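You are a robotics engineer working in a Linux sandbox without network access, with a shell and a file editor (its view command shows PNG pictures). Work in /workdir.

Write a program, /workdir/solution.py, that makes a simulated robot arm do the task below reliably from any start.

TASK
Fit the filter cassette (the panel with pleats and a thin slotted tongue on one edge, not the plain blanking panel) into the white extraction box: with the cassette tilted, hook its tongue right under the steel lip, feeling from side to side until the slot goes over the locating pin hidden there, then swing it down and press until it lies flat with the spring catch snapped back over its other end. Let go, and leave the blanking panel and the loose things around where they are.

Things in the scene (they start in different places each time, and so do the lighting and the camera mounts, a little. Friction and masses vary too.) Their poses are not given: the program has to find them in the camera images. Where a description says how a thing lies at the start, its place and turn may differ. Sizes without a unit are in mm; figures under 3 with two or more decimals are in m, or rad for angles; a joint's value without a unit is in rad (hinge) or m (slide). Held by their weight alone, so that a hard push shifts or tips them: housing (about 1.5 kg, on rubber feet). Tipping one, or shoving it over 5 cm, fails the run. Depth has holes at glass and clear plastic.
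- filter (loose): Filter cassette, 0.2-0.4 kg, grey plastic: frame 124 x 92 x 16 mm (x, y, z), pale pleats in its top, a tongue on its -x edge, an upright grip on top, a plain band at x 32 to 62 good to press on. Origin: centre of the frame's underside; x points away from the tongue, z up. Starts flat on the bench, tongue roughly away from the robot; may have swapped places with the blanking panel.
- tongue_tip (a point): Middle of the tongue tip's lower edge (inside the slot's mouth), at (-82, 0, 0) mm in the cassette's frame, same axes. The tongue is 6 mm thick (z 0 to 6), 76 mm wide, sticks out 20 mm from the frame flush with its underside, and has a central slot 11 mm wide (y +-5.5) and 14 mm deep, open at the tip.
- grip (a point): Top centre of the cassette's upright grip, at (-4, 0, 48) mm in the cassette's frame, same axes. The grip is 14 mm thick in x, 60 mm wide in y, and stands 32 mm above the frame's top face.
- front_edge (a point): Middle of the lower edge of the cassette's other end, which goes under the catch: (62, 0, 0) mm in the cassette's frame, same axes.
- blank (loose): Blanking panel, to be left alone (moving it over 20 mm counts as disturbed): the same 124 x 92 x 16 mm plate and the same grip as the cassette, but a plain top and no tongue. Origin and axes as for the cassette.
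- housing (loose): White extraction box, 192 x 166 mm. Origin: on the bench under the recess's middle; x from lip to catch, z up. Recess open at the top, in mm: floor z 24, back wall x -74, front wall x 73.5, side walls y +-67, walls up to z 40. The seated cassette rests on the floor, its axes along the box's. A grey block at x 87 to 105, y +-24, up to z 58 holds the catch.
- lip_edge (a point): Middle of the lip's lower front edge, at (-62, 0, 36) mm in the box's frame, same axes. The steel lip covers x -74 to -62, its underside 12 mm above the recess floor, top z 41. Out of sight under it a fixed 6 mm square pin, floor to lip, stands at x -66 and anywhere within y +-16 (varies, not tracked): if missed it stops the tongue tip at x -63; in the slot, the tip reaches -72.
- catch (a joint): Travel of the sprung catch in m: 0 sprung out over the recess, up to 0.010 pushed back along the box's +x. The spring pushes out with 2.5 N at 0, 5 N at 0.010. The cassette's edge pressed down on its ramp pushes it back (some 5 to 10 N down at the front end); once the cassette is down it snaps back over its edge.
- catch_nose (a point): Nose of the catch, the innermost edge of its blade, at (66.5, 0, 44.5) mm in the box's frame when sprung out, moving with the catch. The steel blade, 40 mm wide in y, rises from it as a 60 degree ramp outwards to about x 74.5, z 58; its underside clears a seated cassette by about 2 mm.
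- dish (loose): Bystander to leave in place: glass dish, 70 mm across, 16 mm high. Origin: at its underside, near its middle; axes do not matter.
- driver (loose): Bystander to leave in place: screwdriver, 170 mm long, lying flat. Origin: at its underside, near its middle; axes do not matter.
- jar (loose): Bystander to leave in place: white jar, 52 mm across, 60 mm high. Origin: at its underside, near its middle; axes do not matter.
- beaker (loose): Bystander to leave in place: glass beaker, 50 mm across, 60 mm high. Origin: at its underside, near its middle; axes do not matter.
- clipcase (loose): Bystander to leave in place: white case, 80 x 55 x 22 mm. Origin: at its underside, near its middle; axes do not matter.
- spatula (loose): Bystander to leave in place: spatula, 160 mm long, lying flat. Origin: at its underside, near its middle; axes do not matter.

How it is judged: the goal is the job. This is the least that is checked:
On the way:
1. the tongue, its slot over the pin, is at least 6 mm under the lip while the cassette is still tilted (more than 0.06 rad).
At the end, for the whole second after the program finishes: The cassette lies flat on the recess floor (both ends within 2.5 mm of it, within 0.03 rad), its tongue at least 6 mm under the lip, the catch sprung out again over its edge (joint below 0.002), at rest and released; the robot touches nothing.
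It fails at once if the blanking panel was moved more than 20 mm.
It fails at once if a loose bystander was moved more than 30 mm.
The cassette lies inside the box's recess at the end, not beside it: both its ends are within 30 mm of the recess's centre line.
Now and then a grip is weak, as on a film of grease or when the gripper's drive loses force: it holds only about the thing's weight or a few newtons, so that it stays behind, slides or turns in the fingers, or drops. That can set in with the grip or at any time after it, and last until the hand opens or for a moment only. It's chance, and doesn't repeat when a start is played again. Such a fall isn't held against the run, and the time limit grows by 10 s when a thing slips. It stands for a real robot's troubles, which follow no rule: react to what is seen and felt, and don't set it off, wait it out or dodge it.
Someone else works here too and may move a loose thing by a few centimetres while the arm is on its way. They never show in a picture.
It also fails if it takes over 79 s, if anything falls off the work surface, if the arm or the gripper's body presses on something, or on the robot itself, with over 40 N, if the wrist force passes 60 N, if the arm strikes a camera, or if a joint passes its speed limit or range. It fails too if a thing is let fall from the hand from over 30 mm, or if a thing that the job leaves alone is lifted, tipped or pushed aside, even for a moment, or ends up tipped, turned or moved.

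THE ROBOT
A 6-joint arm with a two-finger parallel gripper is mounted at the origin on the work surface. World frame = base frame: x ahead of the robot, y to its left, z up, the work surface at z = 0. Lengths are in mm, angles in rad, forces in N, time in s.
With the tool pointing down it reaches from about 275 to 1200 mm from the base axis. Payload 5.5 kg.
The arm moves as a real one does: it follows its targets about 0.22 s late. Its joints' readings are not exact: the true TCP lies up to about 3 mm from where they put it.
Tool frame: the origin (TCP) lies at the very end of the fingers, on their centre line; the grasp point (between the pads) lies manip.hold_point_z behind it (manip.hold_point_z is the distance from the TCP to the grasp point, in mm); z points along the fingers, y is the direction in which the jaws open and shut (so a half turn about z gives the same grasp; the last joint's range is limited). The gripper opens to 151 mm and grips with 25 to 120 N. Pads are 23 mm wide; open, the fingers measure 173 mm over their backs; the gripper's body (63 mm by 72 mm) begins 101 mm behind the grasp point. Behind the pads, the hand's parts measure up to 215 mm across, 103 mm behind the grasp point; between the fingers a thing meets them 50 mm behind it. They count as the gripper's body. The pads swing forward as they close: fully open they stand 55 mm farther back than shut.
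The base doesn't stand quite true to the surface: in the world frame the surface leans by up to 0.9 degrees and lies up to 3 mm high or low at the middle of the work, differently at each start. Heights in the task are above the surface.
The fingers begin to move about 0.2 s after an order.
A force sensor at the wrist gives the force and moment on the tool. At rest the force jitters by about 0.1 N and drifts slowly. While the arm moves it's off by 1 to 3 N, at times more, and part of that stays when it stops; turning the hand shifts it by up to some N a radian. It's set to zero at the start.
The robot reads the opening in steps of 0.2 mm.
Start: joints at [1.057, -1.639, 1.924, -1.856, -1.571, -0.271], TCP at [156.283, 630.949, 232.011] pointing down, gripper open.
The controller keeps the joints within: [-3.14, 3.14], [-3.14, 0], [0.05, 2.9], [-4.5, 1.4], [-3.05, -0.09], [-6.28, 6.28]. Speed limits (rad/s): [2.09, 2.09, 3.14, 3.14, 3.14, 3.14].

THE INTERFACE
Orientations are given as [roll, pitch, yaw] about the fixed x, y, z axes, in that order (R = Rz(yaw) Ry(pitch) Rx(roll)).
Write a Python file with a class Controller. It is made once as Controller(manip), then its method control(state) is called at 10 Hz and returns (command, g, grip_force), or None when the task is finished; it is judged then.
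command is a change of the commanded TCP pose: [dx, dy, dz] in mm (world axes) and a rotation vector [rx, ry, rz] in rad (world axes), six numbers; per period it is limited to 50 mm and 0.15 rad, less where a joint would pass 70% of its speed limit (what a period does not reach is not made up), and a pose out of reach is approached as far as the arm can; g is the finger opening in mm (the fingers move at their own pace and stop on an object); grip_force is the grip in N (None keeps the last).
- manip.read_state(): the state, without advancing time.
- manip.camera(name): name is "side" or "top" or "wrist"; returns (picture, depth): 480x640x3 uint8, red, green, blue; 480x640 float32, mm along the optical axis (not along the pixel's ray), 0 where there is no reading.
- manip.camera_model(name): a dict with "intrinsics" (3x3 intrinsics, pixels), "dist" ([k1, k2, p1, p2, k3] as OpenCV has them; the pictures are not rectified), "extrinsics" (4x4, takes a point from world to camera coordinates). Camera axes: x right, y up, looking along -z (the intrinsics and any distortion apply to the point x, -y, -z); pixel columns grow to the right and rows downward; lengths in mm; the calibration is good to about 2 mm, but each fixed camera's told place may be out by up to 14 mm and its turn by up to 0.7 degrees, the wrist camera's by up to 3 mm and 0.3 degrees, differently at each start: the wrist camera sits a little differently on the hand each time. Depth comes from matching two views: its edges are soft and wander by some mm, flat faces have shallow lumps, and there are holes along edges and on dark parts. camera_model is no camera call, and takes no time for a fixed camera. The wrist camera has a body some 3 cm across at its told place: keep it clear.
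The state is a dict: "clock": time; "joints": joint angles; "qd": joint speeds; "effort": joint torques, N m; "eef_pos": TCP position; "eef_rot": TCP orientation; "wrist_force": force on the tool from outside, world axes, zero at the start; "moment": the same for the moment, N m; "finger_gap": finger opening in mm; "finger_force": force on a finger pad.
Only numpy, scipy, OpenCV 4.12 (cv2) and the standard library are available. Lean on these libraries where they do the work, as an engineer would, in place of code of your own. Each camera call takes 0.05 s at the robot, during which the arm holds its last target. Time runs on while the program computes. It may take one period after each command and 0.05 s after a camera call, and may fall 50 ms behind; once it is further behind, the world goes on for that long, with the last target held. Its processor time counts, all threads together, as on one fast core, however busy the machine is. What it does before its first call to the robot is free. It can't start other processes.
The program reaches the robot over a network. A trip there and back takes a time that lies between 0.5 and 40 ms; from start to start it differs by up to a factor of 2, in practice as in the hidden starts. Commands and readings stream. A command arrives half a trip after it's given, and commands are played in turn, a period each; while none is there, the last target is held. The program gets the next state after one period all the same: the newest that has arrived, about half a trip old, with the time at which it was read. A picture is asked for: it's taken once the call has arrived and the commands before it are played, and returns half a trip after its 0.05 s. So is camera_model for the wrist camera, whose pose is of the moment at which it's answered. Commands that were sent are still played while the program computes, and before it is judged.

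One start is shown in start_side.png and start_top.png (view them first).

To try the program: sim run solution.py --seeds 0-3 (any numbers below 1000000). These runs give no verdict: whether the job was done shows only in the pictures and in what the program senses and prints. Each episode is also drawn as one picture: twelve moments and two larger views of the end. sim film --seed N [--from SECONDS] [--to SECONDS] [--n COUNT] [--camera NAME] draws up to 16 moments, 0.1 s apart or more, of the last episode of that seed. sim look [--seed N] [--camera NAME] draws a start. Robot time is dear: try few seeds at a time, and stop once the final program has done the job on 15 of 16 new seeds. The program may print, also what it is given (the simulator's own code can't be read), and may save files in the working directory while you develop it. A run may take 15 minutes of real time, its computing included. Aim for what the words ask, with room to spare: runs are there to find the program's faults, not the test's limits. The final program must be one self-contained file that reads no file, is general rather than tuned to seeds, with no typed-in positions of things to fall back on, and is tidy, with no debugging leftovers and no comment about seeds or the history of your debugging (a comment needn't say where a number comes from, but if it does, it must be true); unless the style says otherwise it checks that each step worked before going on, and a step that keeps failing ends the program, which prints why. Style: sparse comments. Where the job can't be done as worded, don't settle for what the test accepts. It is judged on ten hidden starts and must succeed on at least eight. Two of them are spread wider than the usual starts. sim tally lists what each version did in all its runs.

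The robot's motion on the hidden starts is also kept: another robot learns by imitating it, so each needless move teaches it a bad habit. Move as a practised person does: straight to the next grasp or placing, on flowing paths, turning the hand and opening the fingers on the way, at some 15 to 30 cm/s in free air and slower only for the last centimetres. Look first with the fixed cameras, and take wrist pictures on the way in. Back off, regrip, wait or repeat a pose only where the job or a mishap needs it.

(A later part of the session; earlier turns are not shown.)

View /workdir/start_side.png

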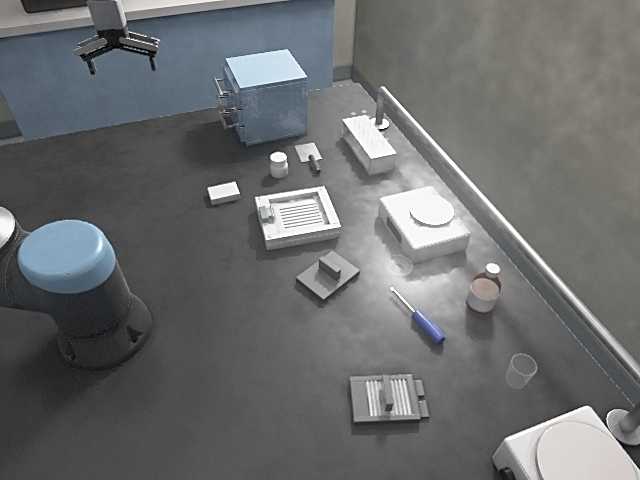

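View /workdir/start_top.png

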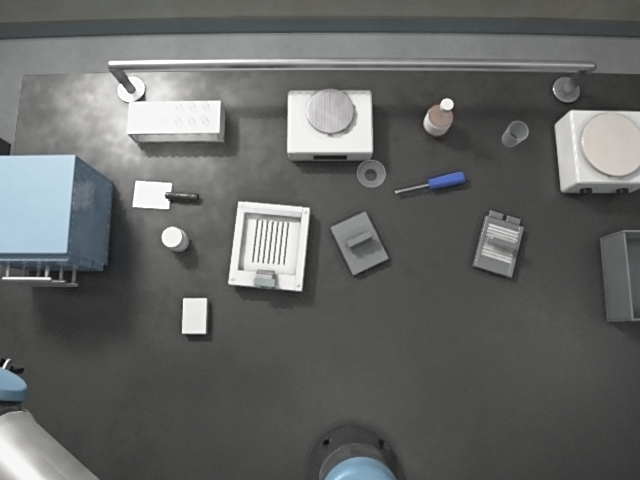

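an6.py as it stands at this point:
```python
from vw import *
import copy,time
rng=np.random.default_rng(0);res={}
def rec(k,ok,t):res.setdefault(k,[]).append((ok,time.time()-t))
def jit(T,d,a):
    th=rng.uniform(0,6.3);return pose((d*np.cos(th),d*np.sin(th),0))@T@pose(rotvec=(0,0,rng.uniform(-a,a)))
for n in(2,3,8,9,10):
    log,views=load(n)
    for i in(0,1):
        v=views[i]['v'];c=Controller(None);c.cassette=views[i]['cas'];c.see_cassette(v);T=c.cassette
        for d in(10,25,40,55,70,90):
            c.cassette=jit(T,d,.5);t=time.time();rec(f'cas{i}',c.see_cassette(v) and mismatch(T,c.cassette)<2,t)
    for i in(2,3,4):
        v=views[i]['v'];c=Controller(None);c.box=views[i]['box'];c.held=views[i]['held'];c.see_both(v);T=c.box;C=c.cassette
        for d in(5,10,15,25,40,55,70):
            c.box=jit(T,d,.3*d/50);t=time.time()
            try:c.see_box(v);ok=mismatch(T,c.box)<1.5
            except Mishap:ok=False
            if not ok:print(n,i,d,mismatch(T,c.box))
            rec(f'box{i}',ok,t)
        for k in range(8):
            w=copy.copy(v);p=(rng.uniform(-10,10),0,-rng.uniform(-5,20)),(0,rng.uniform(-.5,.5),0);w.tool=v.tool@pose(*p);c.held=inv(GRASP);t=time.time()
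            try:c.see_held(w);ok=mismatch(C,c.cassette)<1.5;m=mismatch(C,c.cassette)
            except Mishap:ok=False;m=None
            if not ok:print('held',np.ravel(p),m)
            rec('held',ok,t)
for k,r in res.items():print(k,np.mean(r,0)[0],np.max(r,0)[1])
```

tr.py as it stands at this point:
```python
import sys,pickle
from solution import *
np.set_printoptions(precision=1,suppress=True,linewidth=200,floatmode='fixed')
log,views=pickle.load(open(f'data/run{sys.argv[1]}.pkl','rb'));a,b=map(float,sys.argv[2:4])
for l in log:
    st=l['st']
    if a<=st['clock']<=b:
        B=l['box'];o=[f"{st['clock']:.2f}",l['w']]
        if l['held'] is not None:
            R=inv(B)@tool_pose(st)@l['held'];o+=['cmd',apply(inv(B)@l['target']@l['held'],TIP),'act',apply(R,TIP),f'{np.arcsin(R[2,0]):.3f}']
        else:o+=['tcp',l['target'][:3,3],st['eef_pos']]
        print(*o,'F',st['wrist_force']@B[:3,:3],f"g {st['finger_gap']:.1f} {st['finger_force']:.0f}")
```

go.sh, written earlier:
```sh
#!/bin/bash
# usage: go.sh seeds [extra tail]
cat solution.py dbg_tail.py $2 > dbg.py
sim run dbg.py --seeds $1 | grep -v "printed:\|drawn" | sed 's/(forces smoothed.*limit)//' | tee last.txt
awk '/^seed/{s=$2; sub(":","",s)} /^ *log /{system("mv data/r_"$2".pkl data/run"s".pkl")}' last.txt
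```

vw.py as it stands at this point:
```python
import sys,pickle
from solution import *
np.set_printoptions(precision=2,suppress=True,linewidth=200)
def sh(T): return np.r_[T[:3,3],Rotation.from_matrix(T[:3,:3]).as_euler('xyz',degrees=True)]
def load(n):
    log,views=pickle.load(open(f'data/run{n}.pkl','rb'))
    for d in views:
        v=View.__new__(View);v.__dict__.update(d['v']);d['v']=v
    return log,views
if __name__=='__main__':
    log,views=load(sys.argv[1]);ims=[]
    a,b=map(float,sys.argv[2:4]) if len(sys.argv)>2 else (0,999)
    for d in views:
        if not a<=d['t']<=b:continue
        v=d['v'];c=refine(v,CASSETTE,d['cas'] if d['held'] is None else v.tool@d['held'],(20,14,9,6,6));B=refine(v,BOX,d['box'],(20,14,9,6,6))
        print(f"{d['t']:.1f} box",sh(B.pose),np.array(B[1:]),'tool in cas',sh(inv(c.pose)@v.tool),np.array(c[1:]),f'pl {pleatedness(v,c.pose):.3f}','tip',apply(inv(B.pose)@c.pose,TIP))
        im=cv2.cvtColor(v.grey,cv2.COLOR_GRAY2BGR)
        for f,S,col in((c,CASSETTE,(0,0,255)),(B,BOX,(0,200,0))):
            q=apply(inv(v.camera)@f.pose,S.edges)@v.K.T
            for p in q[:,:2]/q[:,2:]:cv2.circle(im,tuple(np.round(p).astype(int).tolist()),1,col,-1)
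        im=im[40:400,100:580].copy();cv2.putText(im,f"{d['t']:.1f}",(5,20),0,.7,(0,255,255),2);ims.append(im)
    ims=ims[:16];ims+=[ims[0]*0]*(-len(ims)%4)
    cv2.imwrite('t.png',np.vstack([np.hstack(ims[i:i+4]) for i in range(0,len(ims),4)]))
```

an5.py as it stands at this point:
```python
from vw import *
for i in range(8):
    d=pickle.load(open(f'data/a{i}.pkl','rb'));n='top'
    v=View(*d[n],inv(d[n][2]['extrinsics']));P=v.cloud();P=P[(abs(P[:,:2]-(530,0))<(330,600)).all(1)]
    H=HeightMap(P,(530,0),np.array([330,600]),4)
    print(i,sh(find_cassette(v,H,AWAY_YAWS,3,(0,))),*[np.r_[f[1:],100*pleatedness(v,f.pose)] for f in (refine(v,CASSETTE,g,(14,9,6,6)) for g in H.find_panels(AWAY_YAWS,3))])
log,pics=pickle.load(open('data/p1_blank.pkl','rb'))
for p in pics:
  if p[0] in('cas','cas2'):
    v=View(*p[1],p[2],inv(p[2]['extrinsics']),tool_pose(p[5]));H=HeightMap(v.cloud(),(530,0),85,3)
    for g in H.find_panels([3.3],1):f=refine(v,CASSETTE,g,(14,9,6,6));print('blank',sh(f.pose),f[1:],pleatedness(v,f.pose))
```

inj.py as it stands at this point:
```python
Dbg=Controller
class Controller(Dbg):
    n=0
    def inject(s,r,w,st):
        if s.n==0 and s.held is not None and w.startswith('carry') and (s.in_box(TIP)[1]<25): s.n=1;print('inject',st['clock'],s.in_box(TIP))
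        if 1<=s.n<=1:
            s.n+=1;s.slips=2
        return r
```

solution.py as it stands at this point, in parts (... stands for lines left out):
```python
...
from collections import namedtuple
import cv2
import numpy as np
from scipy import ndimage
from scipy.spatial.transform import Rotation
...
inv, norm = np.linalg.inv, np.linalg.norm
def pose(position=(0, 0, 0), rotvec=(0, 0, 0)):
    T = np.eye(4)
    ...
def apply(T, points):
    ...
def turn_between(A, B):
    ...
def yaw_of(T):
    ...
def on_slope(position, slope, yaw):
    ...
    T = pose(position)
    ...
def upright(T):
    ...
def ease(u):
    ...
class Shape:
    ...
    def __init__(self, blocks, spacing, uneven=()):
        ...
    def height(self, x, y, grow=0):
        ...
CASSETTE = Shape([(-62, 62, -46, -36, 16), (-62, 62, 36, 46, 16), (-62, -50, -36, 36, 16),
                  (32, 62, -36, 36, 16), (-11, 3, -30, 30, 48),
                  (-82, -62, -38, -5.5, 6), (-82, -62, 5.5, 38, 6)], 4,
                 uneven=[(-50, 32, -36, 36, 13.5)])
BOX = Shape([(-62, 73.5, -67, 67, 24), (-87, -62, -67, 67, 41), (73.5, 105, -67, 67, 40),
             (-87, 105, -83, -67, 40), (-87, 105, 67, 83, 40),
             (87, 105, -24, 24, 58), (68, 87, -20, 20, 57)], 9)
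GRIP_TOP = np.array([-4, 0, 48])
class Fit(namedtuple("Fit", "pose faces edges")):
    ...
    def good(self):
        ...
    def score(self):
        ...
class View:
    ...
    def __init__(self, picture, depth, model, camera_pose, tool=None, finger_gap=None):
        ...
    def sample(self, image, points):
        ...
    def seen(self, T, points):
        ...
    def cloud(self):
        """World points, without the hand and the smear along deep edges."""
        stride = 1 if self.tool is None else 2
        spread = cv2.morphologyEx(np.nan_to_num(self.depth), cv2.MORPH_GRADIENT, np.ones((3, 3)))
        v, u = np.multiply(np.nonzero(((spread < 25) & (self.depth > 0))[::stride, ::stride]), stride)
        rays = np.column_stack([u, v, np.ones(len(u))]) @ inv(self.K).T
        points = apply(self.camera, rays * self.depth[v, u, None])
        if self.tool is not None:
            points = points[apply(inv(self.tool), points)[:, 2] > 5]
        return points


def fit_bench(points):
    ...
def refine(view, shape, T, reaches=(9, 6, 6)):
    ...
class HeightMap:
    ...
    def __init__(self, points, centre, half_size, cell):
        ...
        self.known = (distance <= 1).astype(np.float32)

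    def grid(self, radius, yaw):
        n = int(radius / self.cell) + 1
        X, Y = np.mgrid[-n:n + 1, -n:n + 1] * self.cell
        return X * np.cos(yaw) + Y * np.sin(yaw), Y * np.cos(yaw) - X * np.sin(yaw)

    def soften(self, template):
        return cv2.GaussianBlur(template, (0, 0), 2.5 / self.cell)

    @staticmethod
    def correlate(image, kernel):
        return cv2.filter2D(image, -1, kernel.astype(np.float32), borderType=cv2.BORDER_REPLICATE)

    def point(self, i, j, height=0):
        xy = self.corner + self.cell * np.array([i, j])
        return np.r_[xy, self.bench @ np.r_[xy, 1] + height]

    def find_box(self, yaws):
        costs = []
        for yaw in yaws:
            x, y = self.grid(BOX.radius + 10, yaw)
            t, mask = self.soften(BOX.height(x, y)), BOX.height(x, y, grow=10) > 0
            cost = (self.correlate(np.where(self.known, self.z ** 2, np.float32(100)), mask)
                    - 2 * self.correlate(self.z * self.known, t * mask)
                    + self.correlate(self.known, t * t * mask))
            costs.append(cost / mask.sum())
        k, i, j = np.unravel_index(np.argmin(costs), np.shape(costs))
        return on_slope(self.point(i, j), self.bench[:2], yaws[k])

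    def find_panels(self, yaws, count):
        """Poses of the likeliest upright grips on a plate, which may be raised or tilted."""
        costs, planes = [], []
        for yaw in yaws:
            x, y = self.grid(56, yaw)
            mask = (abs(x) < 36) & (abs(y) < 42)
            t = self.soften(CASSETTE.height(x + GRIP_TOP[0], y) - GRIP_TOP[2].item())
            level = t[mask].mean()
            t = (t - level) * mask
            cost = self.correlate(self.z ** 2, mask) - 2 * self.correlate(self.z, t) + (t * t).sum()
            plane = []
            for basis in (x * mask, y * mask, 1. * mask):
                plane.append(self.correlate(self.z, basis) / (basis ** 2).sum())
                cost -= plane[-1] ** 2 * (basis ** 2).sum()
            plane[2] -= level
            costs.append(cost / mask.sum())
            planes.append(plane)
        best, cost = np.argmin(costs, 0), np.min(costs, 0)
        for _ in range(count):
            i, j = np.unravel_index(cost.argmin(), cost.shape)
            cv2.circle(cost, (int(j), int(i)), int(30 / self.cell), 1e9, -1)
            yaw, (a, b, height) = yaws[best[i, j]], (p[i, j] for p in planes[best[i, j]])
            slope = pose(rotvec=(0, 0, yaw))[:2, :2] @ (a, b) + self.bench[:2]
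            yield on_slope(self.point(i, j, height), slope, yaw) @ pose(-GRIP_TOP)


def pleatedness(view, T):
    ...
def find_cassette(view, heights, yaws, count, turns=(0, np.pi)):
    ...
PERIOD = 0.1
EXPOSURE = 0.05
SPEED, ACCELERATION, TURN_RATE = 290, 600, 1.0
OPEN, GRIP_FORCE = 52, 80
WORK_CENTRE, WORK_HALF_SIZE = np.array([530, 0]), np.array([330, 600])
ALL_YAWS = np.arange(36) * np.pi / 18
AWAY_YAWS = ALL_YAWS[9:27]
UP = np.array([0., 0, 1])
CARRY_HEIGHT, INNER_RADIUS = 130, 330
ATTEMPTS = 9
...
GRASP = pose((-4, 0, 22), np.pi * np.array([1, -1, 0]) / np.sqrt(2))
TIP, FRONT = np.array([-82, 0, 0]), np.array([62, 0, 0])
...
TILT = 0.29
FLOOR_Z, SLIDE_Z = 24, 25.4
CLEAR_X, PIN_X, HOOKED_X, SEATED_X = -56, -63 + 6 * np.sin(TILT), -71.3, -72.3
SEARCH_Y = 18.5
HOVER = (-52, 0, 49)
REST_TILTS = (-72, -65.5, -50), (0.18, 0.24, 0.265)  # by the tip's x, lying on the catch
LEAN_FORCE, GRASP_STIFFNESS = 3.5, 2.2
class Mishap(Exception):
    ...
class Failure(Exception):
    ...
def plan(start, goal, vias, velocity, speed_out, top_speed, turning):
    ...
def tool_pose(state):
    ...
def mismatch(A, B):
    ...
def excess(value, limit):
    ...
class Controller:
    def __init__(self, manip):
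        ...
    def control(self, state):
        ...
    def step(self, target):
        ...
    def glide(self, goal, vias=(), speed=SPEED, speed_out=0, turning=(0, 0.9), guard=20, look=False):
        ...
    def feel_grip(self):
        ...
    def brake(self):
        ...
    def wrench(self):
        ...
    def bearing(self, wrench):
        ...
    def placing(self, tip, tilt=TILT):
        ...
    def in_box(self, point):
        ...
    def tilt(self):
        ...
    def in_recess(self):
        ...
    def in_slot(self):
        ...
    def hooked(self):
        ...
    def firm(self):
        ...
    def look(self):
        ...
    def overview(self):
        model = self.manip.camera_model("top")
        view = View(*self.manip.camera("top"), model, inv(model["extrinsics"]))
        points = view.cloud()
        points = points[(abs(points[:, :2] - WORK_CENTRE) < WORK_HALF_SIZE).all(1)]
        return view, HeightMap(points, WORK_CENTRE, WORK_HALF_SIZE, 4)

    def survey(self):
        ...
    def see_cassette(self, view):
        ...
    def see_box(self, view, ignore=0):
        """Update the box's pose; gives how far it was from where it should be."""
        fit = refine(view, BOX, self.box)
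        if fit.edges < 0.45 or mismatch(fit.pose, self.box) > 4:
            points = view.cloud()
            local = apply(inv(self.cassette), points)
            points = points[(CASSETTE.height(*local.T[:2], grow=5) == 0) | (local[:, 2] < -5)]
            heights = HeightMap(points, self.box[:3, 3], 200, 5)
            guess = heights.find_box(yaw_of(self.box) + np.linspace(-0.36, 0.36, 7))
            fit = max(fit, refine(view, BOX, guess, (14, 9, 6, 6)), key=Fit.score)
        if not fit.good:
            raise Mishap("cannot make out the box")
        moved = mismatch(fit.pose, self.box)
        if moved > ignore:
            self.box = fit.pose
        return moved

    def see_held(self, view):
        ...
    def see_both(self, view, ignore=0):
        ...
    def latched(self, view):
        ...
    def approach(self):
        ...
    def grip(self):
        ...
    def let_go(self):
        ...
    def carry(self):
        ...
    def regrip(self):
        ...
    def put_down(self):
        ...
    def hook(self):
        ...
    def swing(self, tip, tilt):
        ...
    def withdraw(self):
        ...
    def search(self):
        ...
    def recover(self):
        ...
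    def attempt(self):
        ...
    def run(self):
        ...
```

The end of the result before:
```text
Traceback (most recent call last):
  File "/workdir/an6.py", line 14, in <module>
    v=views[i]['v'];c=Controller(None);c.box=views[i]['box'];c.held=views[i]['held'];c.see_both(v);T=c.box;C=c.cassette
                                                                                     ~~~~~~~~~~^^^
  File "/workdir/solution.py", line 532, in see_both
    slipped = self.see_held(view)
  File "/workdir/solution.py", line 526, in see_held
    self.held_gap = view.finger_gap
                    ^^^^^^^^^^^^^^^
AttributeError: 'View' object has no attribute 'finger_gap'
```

```bash
cd /workdir; sed -i 's/v=View.__new__(View);/v=View.__new__(View);v.finger_gap=9.6;/' vw.py; python3 an6.py; wc -l solution.py
```

```text
2 3 15 21.966713056103025
2 4 15 15.6549556652527
2 4 40 49.17060452875116
2 4 55 84.00507948597443
2 4 70 107.50943718479328
3 4 15 15.286739878661285
3 4 25 27.103042520676205
3 4 40 54.754186944464685
3 4 55 68.06371055217261
3 4 70 81.30293623803674
8 4 15 18.04927859148166
8 4 25 33.427455904860246
8 4 40 51.575784376040076
8 4 55 56.690301143101706
8 4 70 80.69450802529386
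9 3 70 75.84622327649083
9 4 40 57.95103198346071
9 4 70 83.43064664759763
10 3 40 47.33832474839402
10 4 25 27.241371369841463
10 4 40 51.576719657010884
10 4 55 56.50172059982699
10 4 70 78.66660595442141
cas0 1.0 0.1716456413269043
cas1 1.0 0.1733856201171875
box2 1.0 0.04745936393737793
held 1.0 0.028516292572021484
box3 0.9142857142857143 0.048285484313964844
box4 0.42857142857142855 0.04936861991882324
758 solution.py
```

```bash
cd /workdir; cp solution.py keep.py; for u in 100 40 15; do for m in 0 1; do cp keep.py solution.py; sed -i "s/np.float32(100)/np.float32($u)/" solution.py; [ $m = 1 ] && sed -i 's/points = points\[apply(inv(self.tool), points)\[:, 2\] > 5\]/x, y, z = apply(inv(self.tool), points).T\n            points = points[(z > 5) | ((z > -45) \& ((abs(x) > 25) | (abs(y) > self.finger_gap \/ 2 + 30)))]/' solution.py; echo u=$u m=$m; python3 an6.py | grep '^[cbh]' | tr '\n' ' '; echo; done; done
```

```text
u=100 m=0
cas0 1.0 0.17322349548339844 cas1 1.0 0.18202781677246094 box2 1.0 0.04971647262573242 held 1.0 0.028045177459716797 box3 0.9142857142857143 0.051924943923950195 box4 0.42857142857142855 0.04843640327453613 
u=100 m=1
cas0 1.0 0.1691570281982422 cas1 1.0 0.17045331001281738 box2 1.0 0.04990816116333008 held 1.0 0.027511119842529297 box3 0.9142857142857143 0.04864072799682617 box4 0.42857142857142855 0.04960060119628906 
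u=40 m=0

u=40 m=1

u=15 m=0

u=15 m=1

Traceback (most recent call last):
  File "/workdir/an6.py", line 14, in <module>
    v=views[i]['v'];c=Controller(None);c.box=views[i]['box'];c.held=views[i]['held'];c.see_both(v);T=c.box;C=c.cassette
                                                                                     ~~~~~~~~~~^^^
  File "/workdir/solution.py", line 533, in see_both
    return self.see_box(view, ignore) < 6 and not slipped
           ~~~~~~~~~~~~^^^^^^^^^^^^^^
  File "/workdir/solution.py", line 503, in see_box
    raise Mishap("cannot make out the box")
solution.Mishap: cannot make out the box
Traceback (most recent call last):
  File "/workdir/an6.py", line 14, in <module>
    v=views[i]['v'];c=Controller(None);c.box=views[i]['box'];c.held=views[i]['held'];c.see_both(v);T=c.box;C=c.cassette
                                                                                     ~~~~~~~~~~^^^
  File "/workdir/solution.py", line 534, in see_both
    return self.see_box(view, ignore) < 6 and not slipped
           ~~~~~~~~~~~~^^^^^^^^^^^^^^
  File "/workdir/solution.py", line 504, in see_box
    raise Mishap("cannot make out the box")
solution.Mishap: cannot make out the box
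Traceback (most recent call last):
  File "/workdir/an6.py", line 14, in <module>
    v=views[i]['v'];c=Controller(None);c.box=views[i]['box'];c.held=views[i]['held'];c.see_both(v);T=c.box;C=c.cassette
                                                                                     ~~~~~~~~~~^^^
  File "/workdir/solution.py", line 533, in see_both
    return self.see_box(view, ignore) < 6 and not slipped
           ~~~~~~~~~~~~^^^^^^^^^^^^^^
  File "/workdir/solution.py", line 503, in see_box
    raise Mishap("cannot make out the box")
solution.Mishap: cannot make out the box
Traceback (most recent call last):
  File "/workdir/an6.py", line 14, in <module>
    v=views[i]['v'];c=Controller(None);c.box=views[i]['box'];c.held=views[i]['held'];c.see_both(v);T=c.box;C=c.cassette
                                                                                     ~~~~~~~~~~^^^
  File "/workdir/solution.py", line 534, in see_both
    return self.see_box(view, ignore) < 6 and not slipped
           ~~~~~~~~~~~~^^^^^^^^^^^^^^
  File "/workdir/solution.py", line 504, in see_box
    raise Mishap("cannot make out the box")
solution.Mishap: cannot make out the box
```

```bash
cd /workdir; cp keep.py solution.py; python3 - <<'E'
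s=open('solution.py').read()
a=s.index("    def find_box");b=s.index("        return on_slope(self.point(i, j), self.bench")
s=s[:a]+'''    def find_box(self, yaws):
        """The pose at which most cells lie at the height of the bench, floor, rim and catch."""
        levels = {0: 1, 24: 1, 40: 2, 58: 4}
        layers = {level: self.known * (abs(self.z - level) < 6) for level in levels}
        votes = []
        for yaw in yaws:
            x, y = self.grid(BOX.radius + 10, yaw)
            z, mask = BOX.height(x, y), BOX.height(x, y, grow=10) > 0
            votes.append(sum(weight * self.correlate(layers[level], mask & (abs(z - level) < 6))
                             for level, weight in levels.items()))
        k, i, j = np.unravel_index(np.argmax(votes), np.shape(votes))
'''+s[b:]
a=s.index("            points = view.cloud()\n            local");b=s.index("            guess = heights.find_box(yaw_of")
s=s[:a]+"            heights = HeightMap(view.cloud(), self.box[:3, 3], 200, 5)\n"+s[b:]
s=s.replace('''    def soften(self, template):
        return cv2.GaussianBlur(template, (0, 0), 2.5 / self.cell)

''','').replace("t = self.soften(CASSETTE.height(x + GRIP_TOP[0], y) - GRIP_TOP[2].item())","t = CASSETTE.height(x + GRIP_TOP[0], y) - GRIP_TOP[2]\n            t = ndimage.gaussian_filter(t, 2.5 / self.cell)")
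open('solution.py','w').write(s)
E
python3 an6.py; python3 - <<'E'
from vw import *
for i in range(8):
    d=pickle.load(open(f'data/a{i}.pkl','rb'));n='top'
    v=View(*d[n],inv(d[n][2]['extrinsics']));P=v.cloud();P=P[(abs(P[:,:2]-(530,0))<(330,600)).all(1)]
    f=refine(v,BOX,HeightMap(P,(530,0),np.array([330,600]),4).find_box(ALL_YAWS),(14,9,9));print(sh(f.pose),np.array(f[1:]))
E
source mk.sh
mk carry "s.in_box(TIP)[1]<25" 1 "return r[0],18,r[2]"; ./go.sh 6 inj.py
cat > inj.py <<'E'
Dbg=Controller
class Controller(Dbg):
    n=0
    def swing(s,tip,tilt):
        s.n+=1
        for i,c in enumerate(super().swing(tip,tilt)):
            yield c
            if s.n==1 and i==9: break
E
./go.sh 8 inj.py
```

```text
cas0 1.0 0.16517949104309082
cas1 1.0 0.16252946853637695
box2 1.0 0.04761838912963867
held 1.0 0.025722980499267578
box3 1.0 0.05518341064453125
box4 1.0 0.05069994926452637
[571.41 156.76  11.19  -0.31  -0.32 157.18] [0.89 0.92]
[584.28 276.94  -5.73  -0.62  -0.58 174.92] [0.86 0.83]
[526.52 174.61  10.83  -0.61   0.55 162.97] [0.86 0.91]
[ 498.15  265.28   -0.24    0.2     0.89 -164.19] [0.85 0.85]
[564.95 160.91  -7.66   0.2   -0.82 161.05] [0.86 0.9 ]
[532.02 329.72  -2.12  -0.72   0.47 174.81] [0.86 0.89]
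[449.52 239.3    7.31   0.45  -0.3  166.87] [0.83 0.87]
[431.12 266.63  -1.37  -0.97   1.11 177.86] [0.82 0.9 ]
seed 6: ran (21.42 s, 0.67 s of it while the program computed)
  peaks : {'wrist_N': 19.62, 'joint_speed': 0.36}
    inject 8.1083 [-57.61  21.47  77.02]
    At 8.4 s: the cassette slid in the fingers
    At 8.7 s: the cassette left the fingers
    The cassette is fitted and latched.
    log 450096 end tip [-72.83  14.74  24.23] front [71.17 14.54 23.94] t 20.0917
1 run
seed 8: ran (15.77 s, 0.55 s of it while the program computed)
  peaks : {'wrist_N': 21.02, 'joint_speed': 0.31}; upsets: ['filter was moved 16 mm at 3.4 s']
    The cassette is fitted and latched.
    log 414723 end tip [-74.65  -8.36  24.  ] front [69.35 -8.35 24.11] t 14.45
1 run
```

```bash
cd /workdir; sed -i 's/i==9/i==6/' inj.py; ./go.sh 8 inj.py; python3 vw.py 8 10 30 >/dev/null; python3 tr.py 8 13.5 20 | cut -c1-130 | awk 'NR%2'; python3 tr.py 6 8 9.6 | cut -c1-130
source mk.sh; mk carry "s.in_box(TIP)[1]<400" 1 "return r[0],18,r[2]"; ./go.sh 2 inj.py
cat > inj.py <<'E'
Dbg=Controller
class Controller(Dbg):
    n=0
    def see_held(s,v):
        s.n+=1
        if s.n<=3: s.slips+=1;raise Mishap('forced unseen')
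        return super().see_held(v)
E
./go.sh 10 inj.py
```

View /workdir/t.png

```text
seed 8: ran (21.5 s, 0.64 s of it while the program computed)
  peaks : {'wrist_N': 21.02, 'joint_speed': 0.31}; upsets: ['filter was moved 16 mm at 3.5 s']
    At 14.2 s: the cassette is not latched
    The cassette is fitted and latched.
    log 414723 end tip [-72.35  -8.87  23.93] front [71.65 -8.86 24.2 ] t 20.1833
1 run
13.57 withdraw/glide tcp [418.5 369.5 105.0] [411.4 367.8  67.4] F [-0.1  0.4 -0.9] g 52.0 0
13.77 withdraw/glide tcp [422.9 370.4 128.3] [415.2 368.8  86.9] F [-0.2 -0.6  0.0] g 52.0 0
13.97 withdraw/glide tcp [425.0 370.9 139.9] [420.3 369.9 112.6] F [-0.3  0.1  0.6] g 52.0 0
14.24 approach/glide tcp [424.7 370.8 138.1] [424.4 370.8 135.0] F [-0.7  0.1  0.4] g 52.0 0
14.57 approach/glide tcp [420.3 369.8 114.2] [425.2 371.0 139.9] F [-0.4 -0.4  0.6] g 52.0 0
14.78 approach/glide tcp [416.5 368.9  93.4] [423.3 370.5 128.0] F [-0.8 -0.7 -0.5] g 52.0 0
15.05 grip/glide tcp [414.1 368.4  78.0] [418.4 369.4 103.3] F [-0.1 -0.1  0.2] g 52.0 0
15.25 grip/glide tcp [411.7 367.9  63.3] [415.8 368.8  88.1] F [-0.4  0.0 -0.2] g 52.0 0
15.45 grip/glide tcp [410.8 367.7  57.7] [413.4 368.3  73.0] F [ 0.0 -0.3  0.2] g 52.0 0
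15.65 grip tcp [410.8 367.7  57.7] [411.5 367.9  62.1] F [-0.7 -0.2 -0.3] g 52.0 0
15.85 grip tcp [410.8 367.7  57.7] [410.9 367.7  58.5] F [-0.5  0.4 -0.0] g 40.3 0
16.05 grip/glide cmd [-74.2  -8.6  24.1] act [-74.0  -8.6  24.0] 0.151 F [6.5 0.5 9.7] g 10.0 73
16.25 grip/glide cmd [-74.3  -8.6  24.6] act [-73.9  -8.6  23.9] 0.151 F [4.3 0.5 4.5] g 9.2 84
16.45 grip/glide cmd [-74.3  -8.6  25.1] act [-73.8  -8.6  24.1] 0.152 F [ 2.1  0.1 -0.3] g 9.2 83
16.72 swing cmd [-73.7  -8.5  23.8] act [-74.1  -8.6  24.4] 0.140 F [0.7 0.2 0.3] g 9.2 83
16.92 swing cmd [-73.6  -8.5  23.9] act [-74.1  -8.5  24.3] 0.138 F [1.8 1.7 6.0] g 9.2 84
17.12 swing cmd [-73.4  -8.5  23.9] act [-73.8  -8.5  24.0] 0.129 F [-0.0  0.8  1.7] g 9.2 83
17.32 swing cmd [-73.1  -8.5  23.9] act [-73.8  -8.5  24.0] 0.113 F [-2.0  0.7 -0.3] g 9.2 83
17.52 swing cmd [-72.9  -8.5  23.9] act [-73.8  -8.5  24.1] 0.091 F [-3.7  0.4 -1.6] g 9.2 83
17.72 swing cmd [-72.6  -8.5  24.0] act [-73.5  -8.5  24.1] 0.067 F [-3.9 -0.2 -1.5] g 9.2 83
17.92 swing cmd [-72.4  -8.5  24.0] act [-73.3  -8.5  24.1] 0.044 F [-3.8  0.2 -1.9] g 9.2 83
18.12 swing cmd [-72.3  -8.5  24.0] act [-73.0  -8.5  24.2] 0.023 F [-5.0 -0.3 -6.2] g 9.2 82
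18.32 swing cmd [-72.3  -8.5  23.8] act [-72.3  -8.5  23.9] 0.009 F [-0.5  0.2 -1.2] g 9.2 83
18.52 swing cmd [-72.3  -8.5  23.4] act [-72.3  -8.5  23.9] 0.002 F [-0.1  0.4 -0.3] g 9.2 83
18.72 swing cmd [-72.3  -8.5  23.0] act [-72.3  -8.5  23.6] -0.001 F [0.6 0.5 1.2] g 9.2 83
18.92 withdraw/let_go tcp [404.9 366.8  46.3] [405.3 367.0  47.3] F [2.8 0.7 9.6] g 9.2 85
19.12 withdraw/let_go tcp [404.9 366.8  46.3] [405.6 367.1  47.2] F [ 4.2  1.2 15.0] g 9.2 86
19.32 withdraw/glide tcp [405.1 366.9  58.2] [404.9 366.8  46.4] F [-0.3 -0.0 -0.0] g 36.9 0
19.52 withdraw/glide tcp [405.5 367.0  89.3] [404.8 366.8  51.0] F [-0.8 -0.1 -1.0] g 52.0 0
19.72 withdraw/glide tcp [405.7 367.1 113.0] [405.3 366.9  70.9] F [-0.2 -0.8  0.8] g 52.0 0
19.92 withdraw/glide tcp [405.9 367.2 124.8] [405.9 367.2  97.1] F [-0.5 -0.2  0.7] g 52.0 0
8.01 carry/glide cmd [-51.8   0.0  60.8] act [-61.5  35.5  80.5] 0.275 F [ 0.3  0.1 -4.2] g 9.6 82
8.11 carry/glide cmd [-51.9   0.0  53.4] act [-57.6  21.5  77.0] 0.280 F [ 0.5 -0.5 -3.2] g 9.6 82
8.21 carry/glide cmd [-52.0   0.0  49.0] act [-54.8  11.0  71.2] 0.284 F [ 0.1 -0.9 -3.3] g 9.6 82
8.39 recover/brake cmd [-51.6   0.0  68.7] act [-52.3   2.6  58.9] 0.289 F [ 0.5 -0.1 -0.4] g 16.9 0
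8.49 recover/brake cmd [-51.6   0.0  68.7] act [-52.1   1.1  54.9] 0.290 F [-0.1 -0.3 -1.1] g 18.0 0
8.59 recover/brake cmd [-51.6   0.0  68.7] act [-51.5   0.6  56.6] 0.291 F [ 0.4  0.1 -0.7] g 7.7 0
8.69 recover/search/glide tcp [441.1 250.1 118.4] [442.0 250.7 110.4] F [0.3 0.1 1.1] g 0.0 0
8.79 recover/search/glide tcp [440.0 249.2 120.6] [442.1 250.8 113.9] F [-0.0 -0.1  0.2] g 0.0 0
8.89 recover/search/glide tcp [438.9 248.2 123.0] [441.9 250.6 115.9] F [ 0.0  0.0 -0.1] g 0.0 0
8.99 recover/search/glide tcp [437.7 247.1 125.5] [441.2 250.1 117.8] F [-0.7 -0.3 -0.1] g 10.4 0
9.09 recover/search/glide tcp [436.7 246.2 127.6] [440.3 249.3 119.7] F [-0.8 -0.2 -0.2] g 26.3 0
9.19 recover/search/glide tcp [435.8 245.4 129.5] [439.4 248.4 122.0] F [-0.6  0.3  0.5] g 42.2 0
9.29 recover/search/glide tcp [434.9 244.7 131.2] [438.2 247.5 124.2] F [-0.2 -0.0  0.1] g 52.0 0
9.39 recover/search/glide tcp [434.0 243.9 133.1] [437.1 246.7 126.3] F [-0.2  0.1 -0.4] g 52.0 0
9.49 recover/search/glide tcp [432.7 242.7 135.8] [436.1 245.8 128.3] F [ 0.4 -0.3 -0.2] g 52.0 0
9.59 recover/search/glide tcp [432.1 242.2 137.0] [435.1 245.0 130.3] F [ 0.2 -0.1 -0.1] g 52.0 0
seed 2: ran (22.42 s, 0.68 s of it while the program computed)
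  peaks : {'wrist_N': 18.6, 'joint_speed': 0.4}; upsets: ['filter was moved 19 mm at 4.3 s']
    inject 7.325 [-176.7   397.82   93.42]
    At 7.8 s: the cassette left the fingers
    The cassette is fitted and latched.
    log 526021 end tip [-72.33   8.86  23.94] front [71.67  9.68 24.2 ] t 21.1
1 run
seed 10: ran (25.92 s, 0.62 s of it while the program computed)
  peaks : {'wrist_N': 18.94, 'joint_speed': 0.32}
    At 6.7 s: forced unseen
    At 7.0 s: forced unseen
    At 7.3 s: forced unseen
    The cassette is fitted and latched.
    log 430066 end tip [-71.97  14.8   24.19] front [72.03 15.15 23.99] t 24.5917
1 run
```

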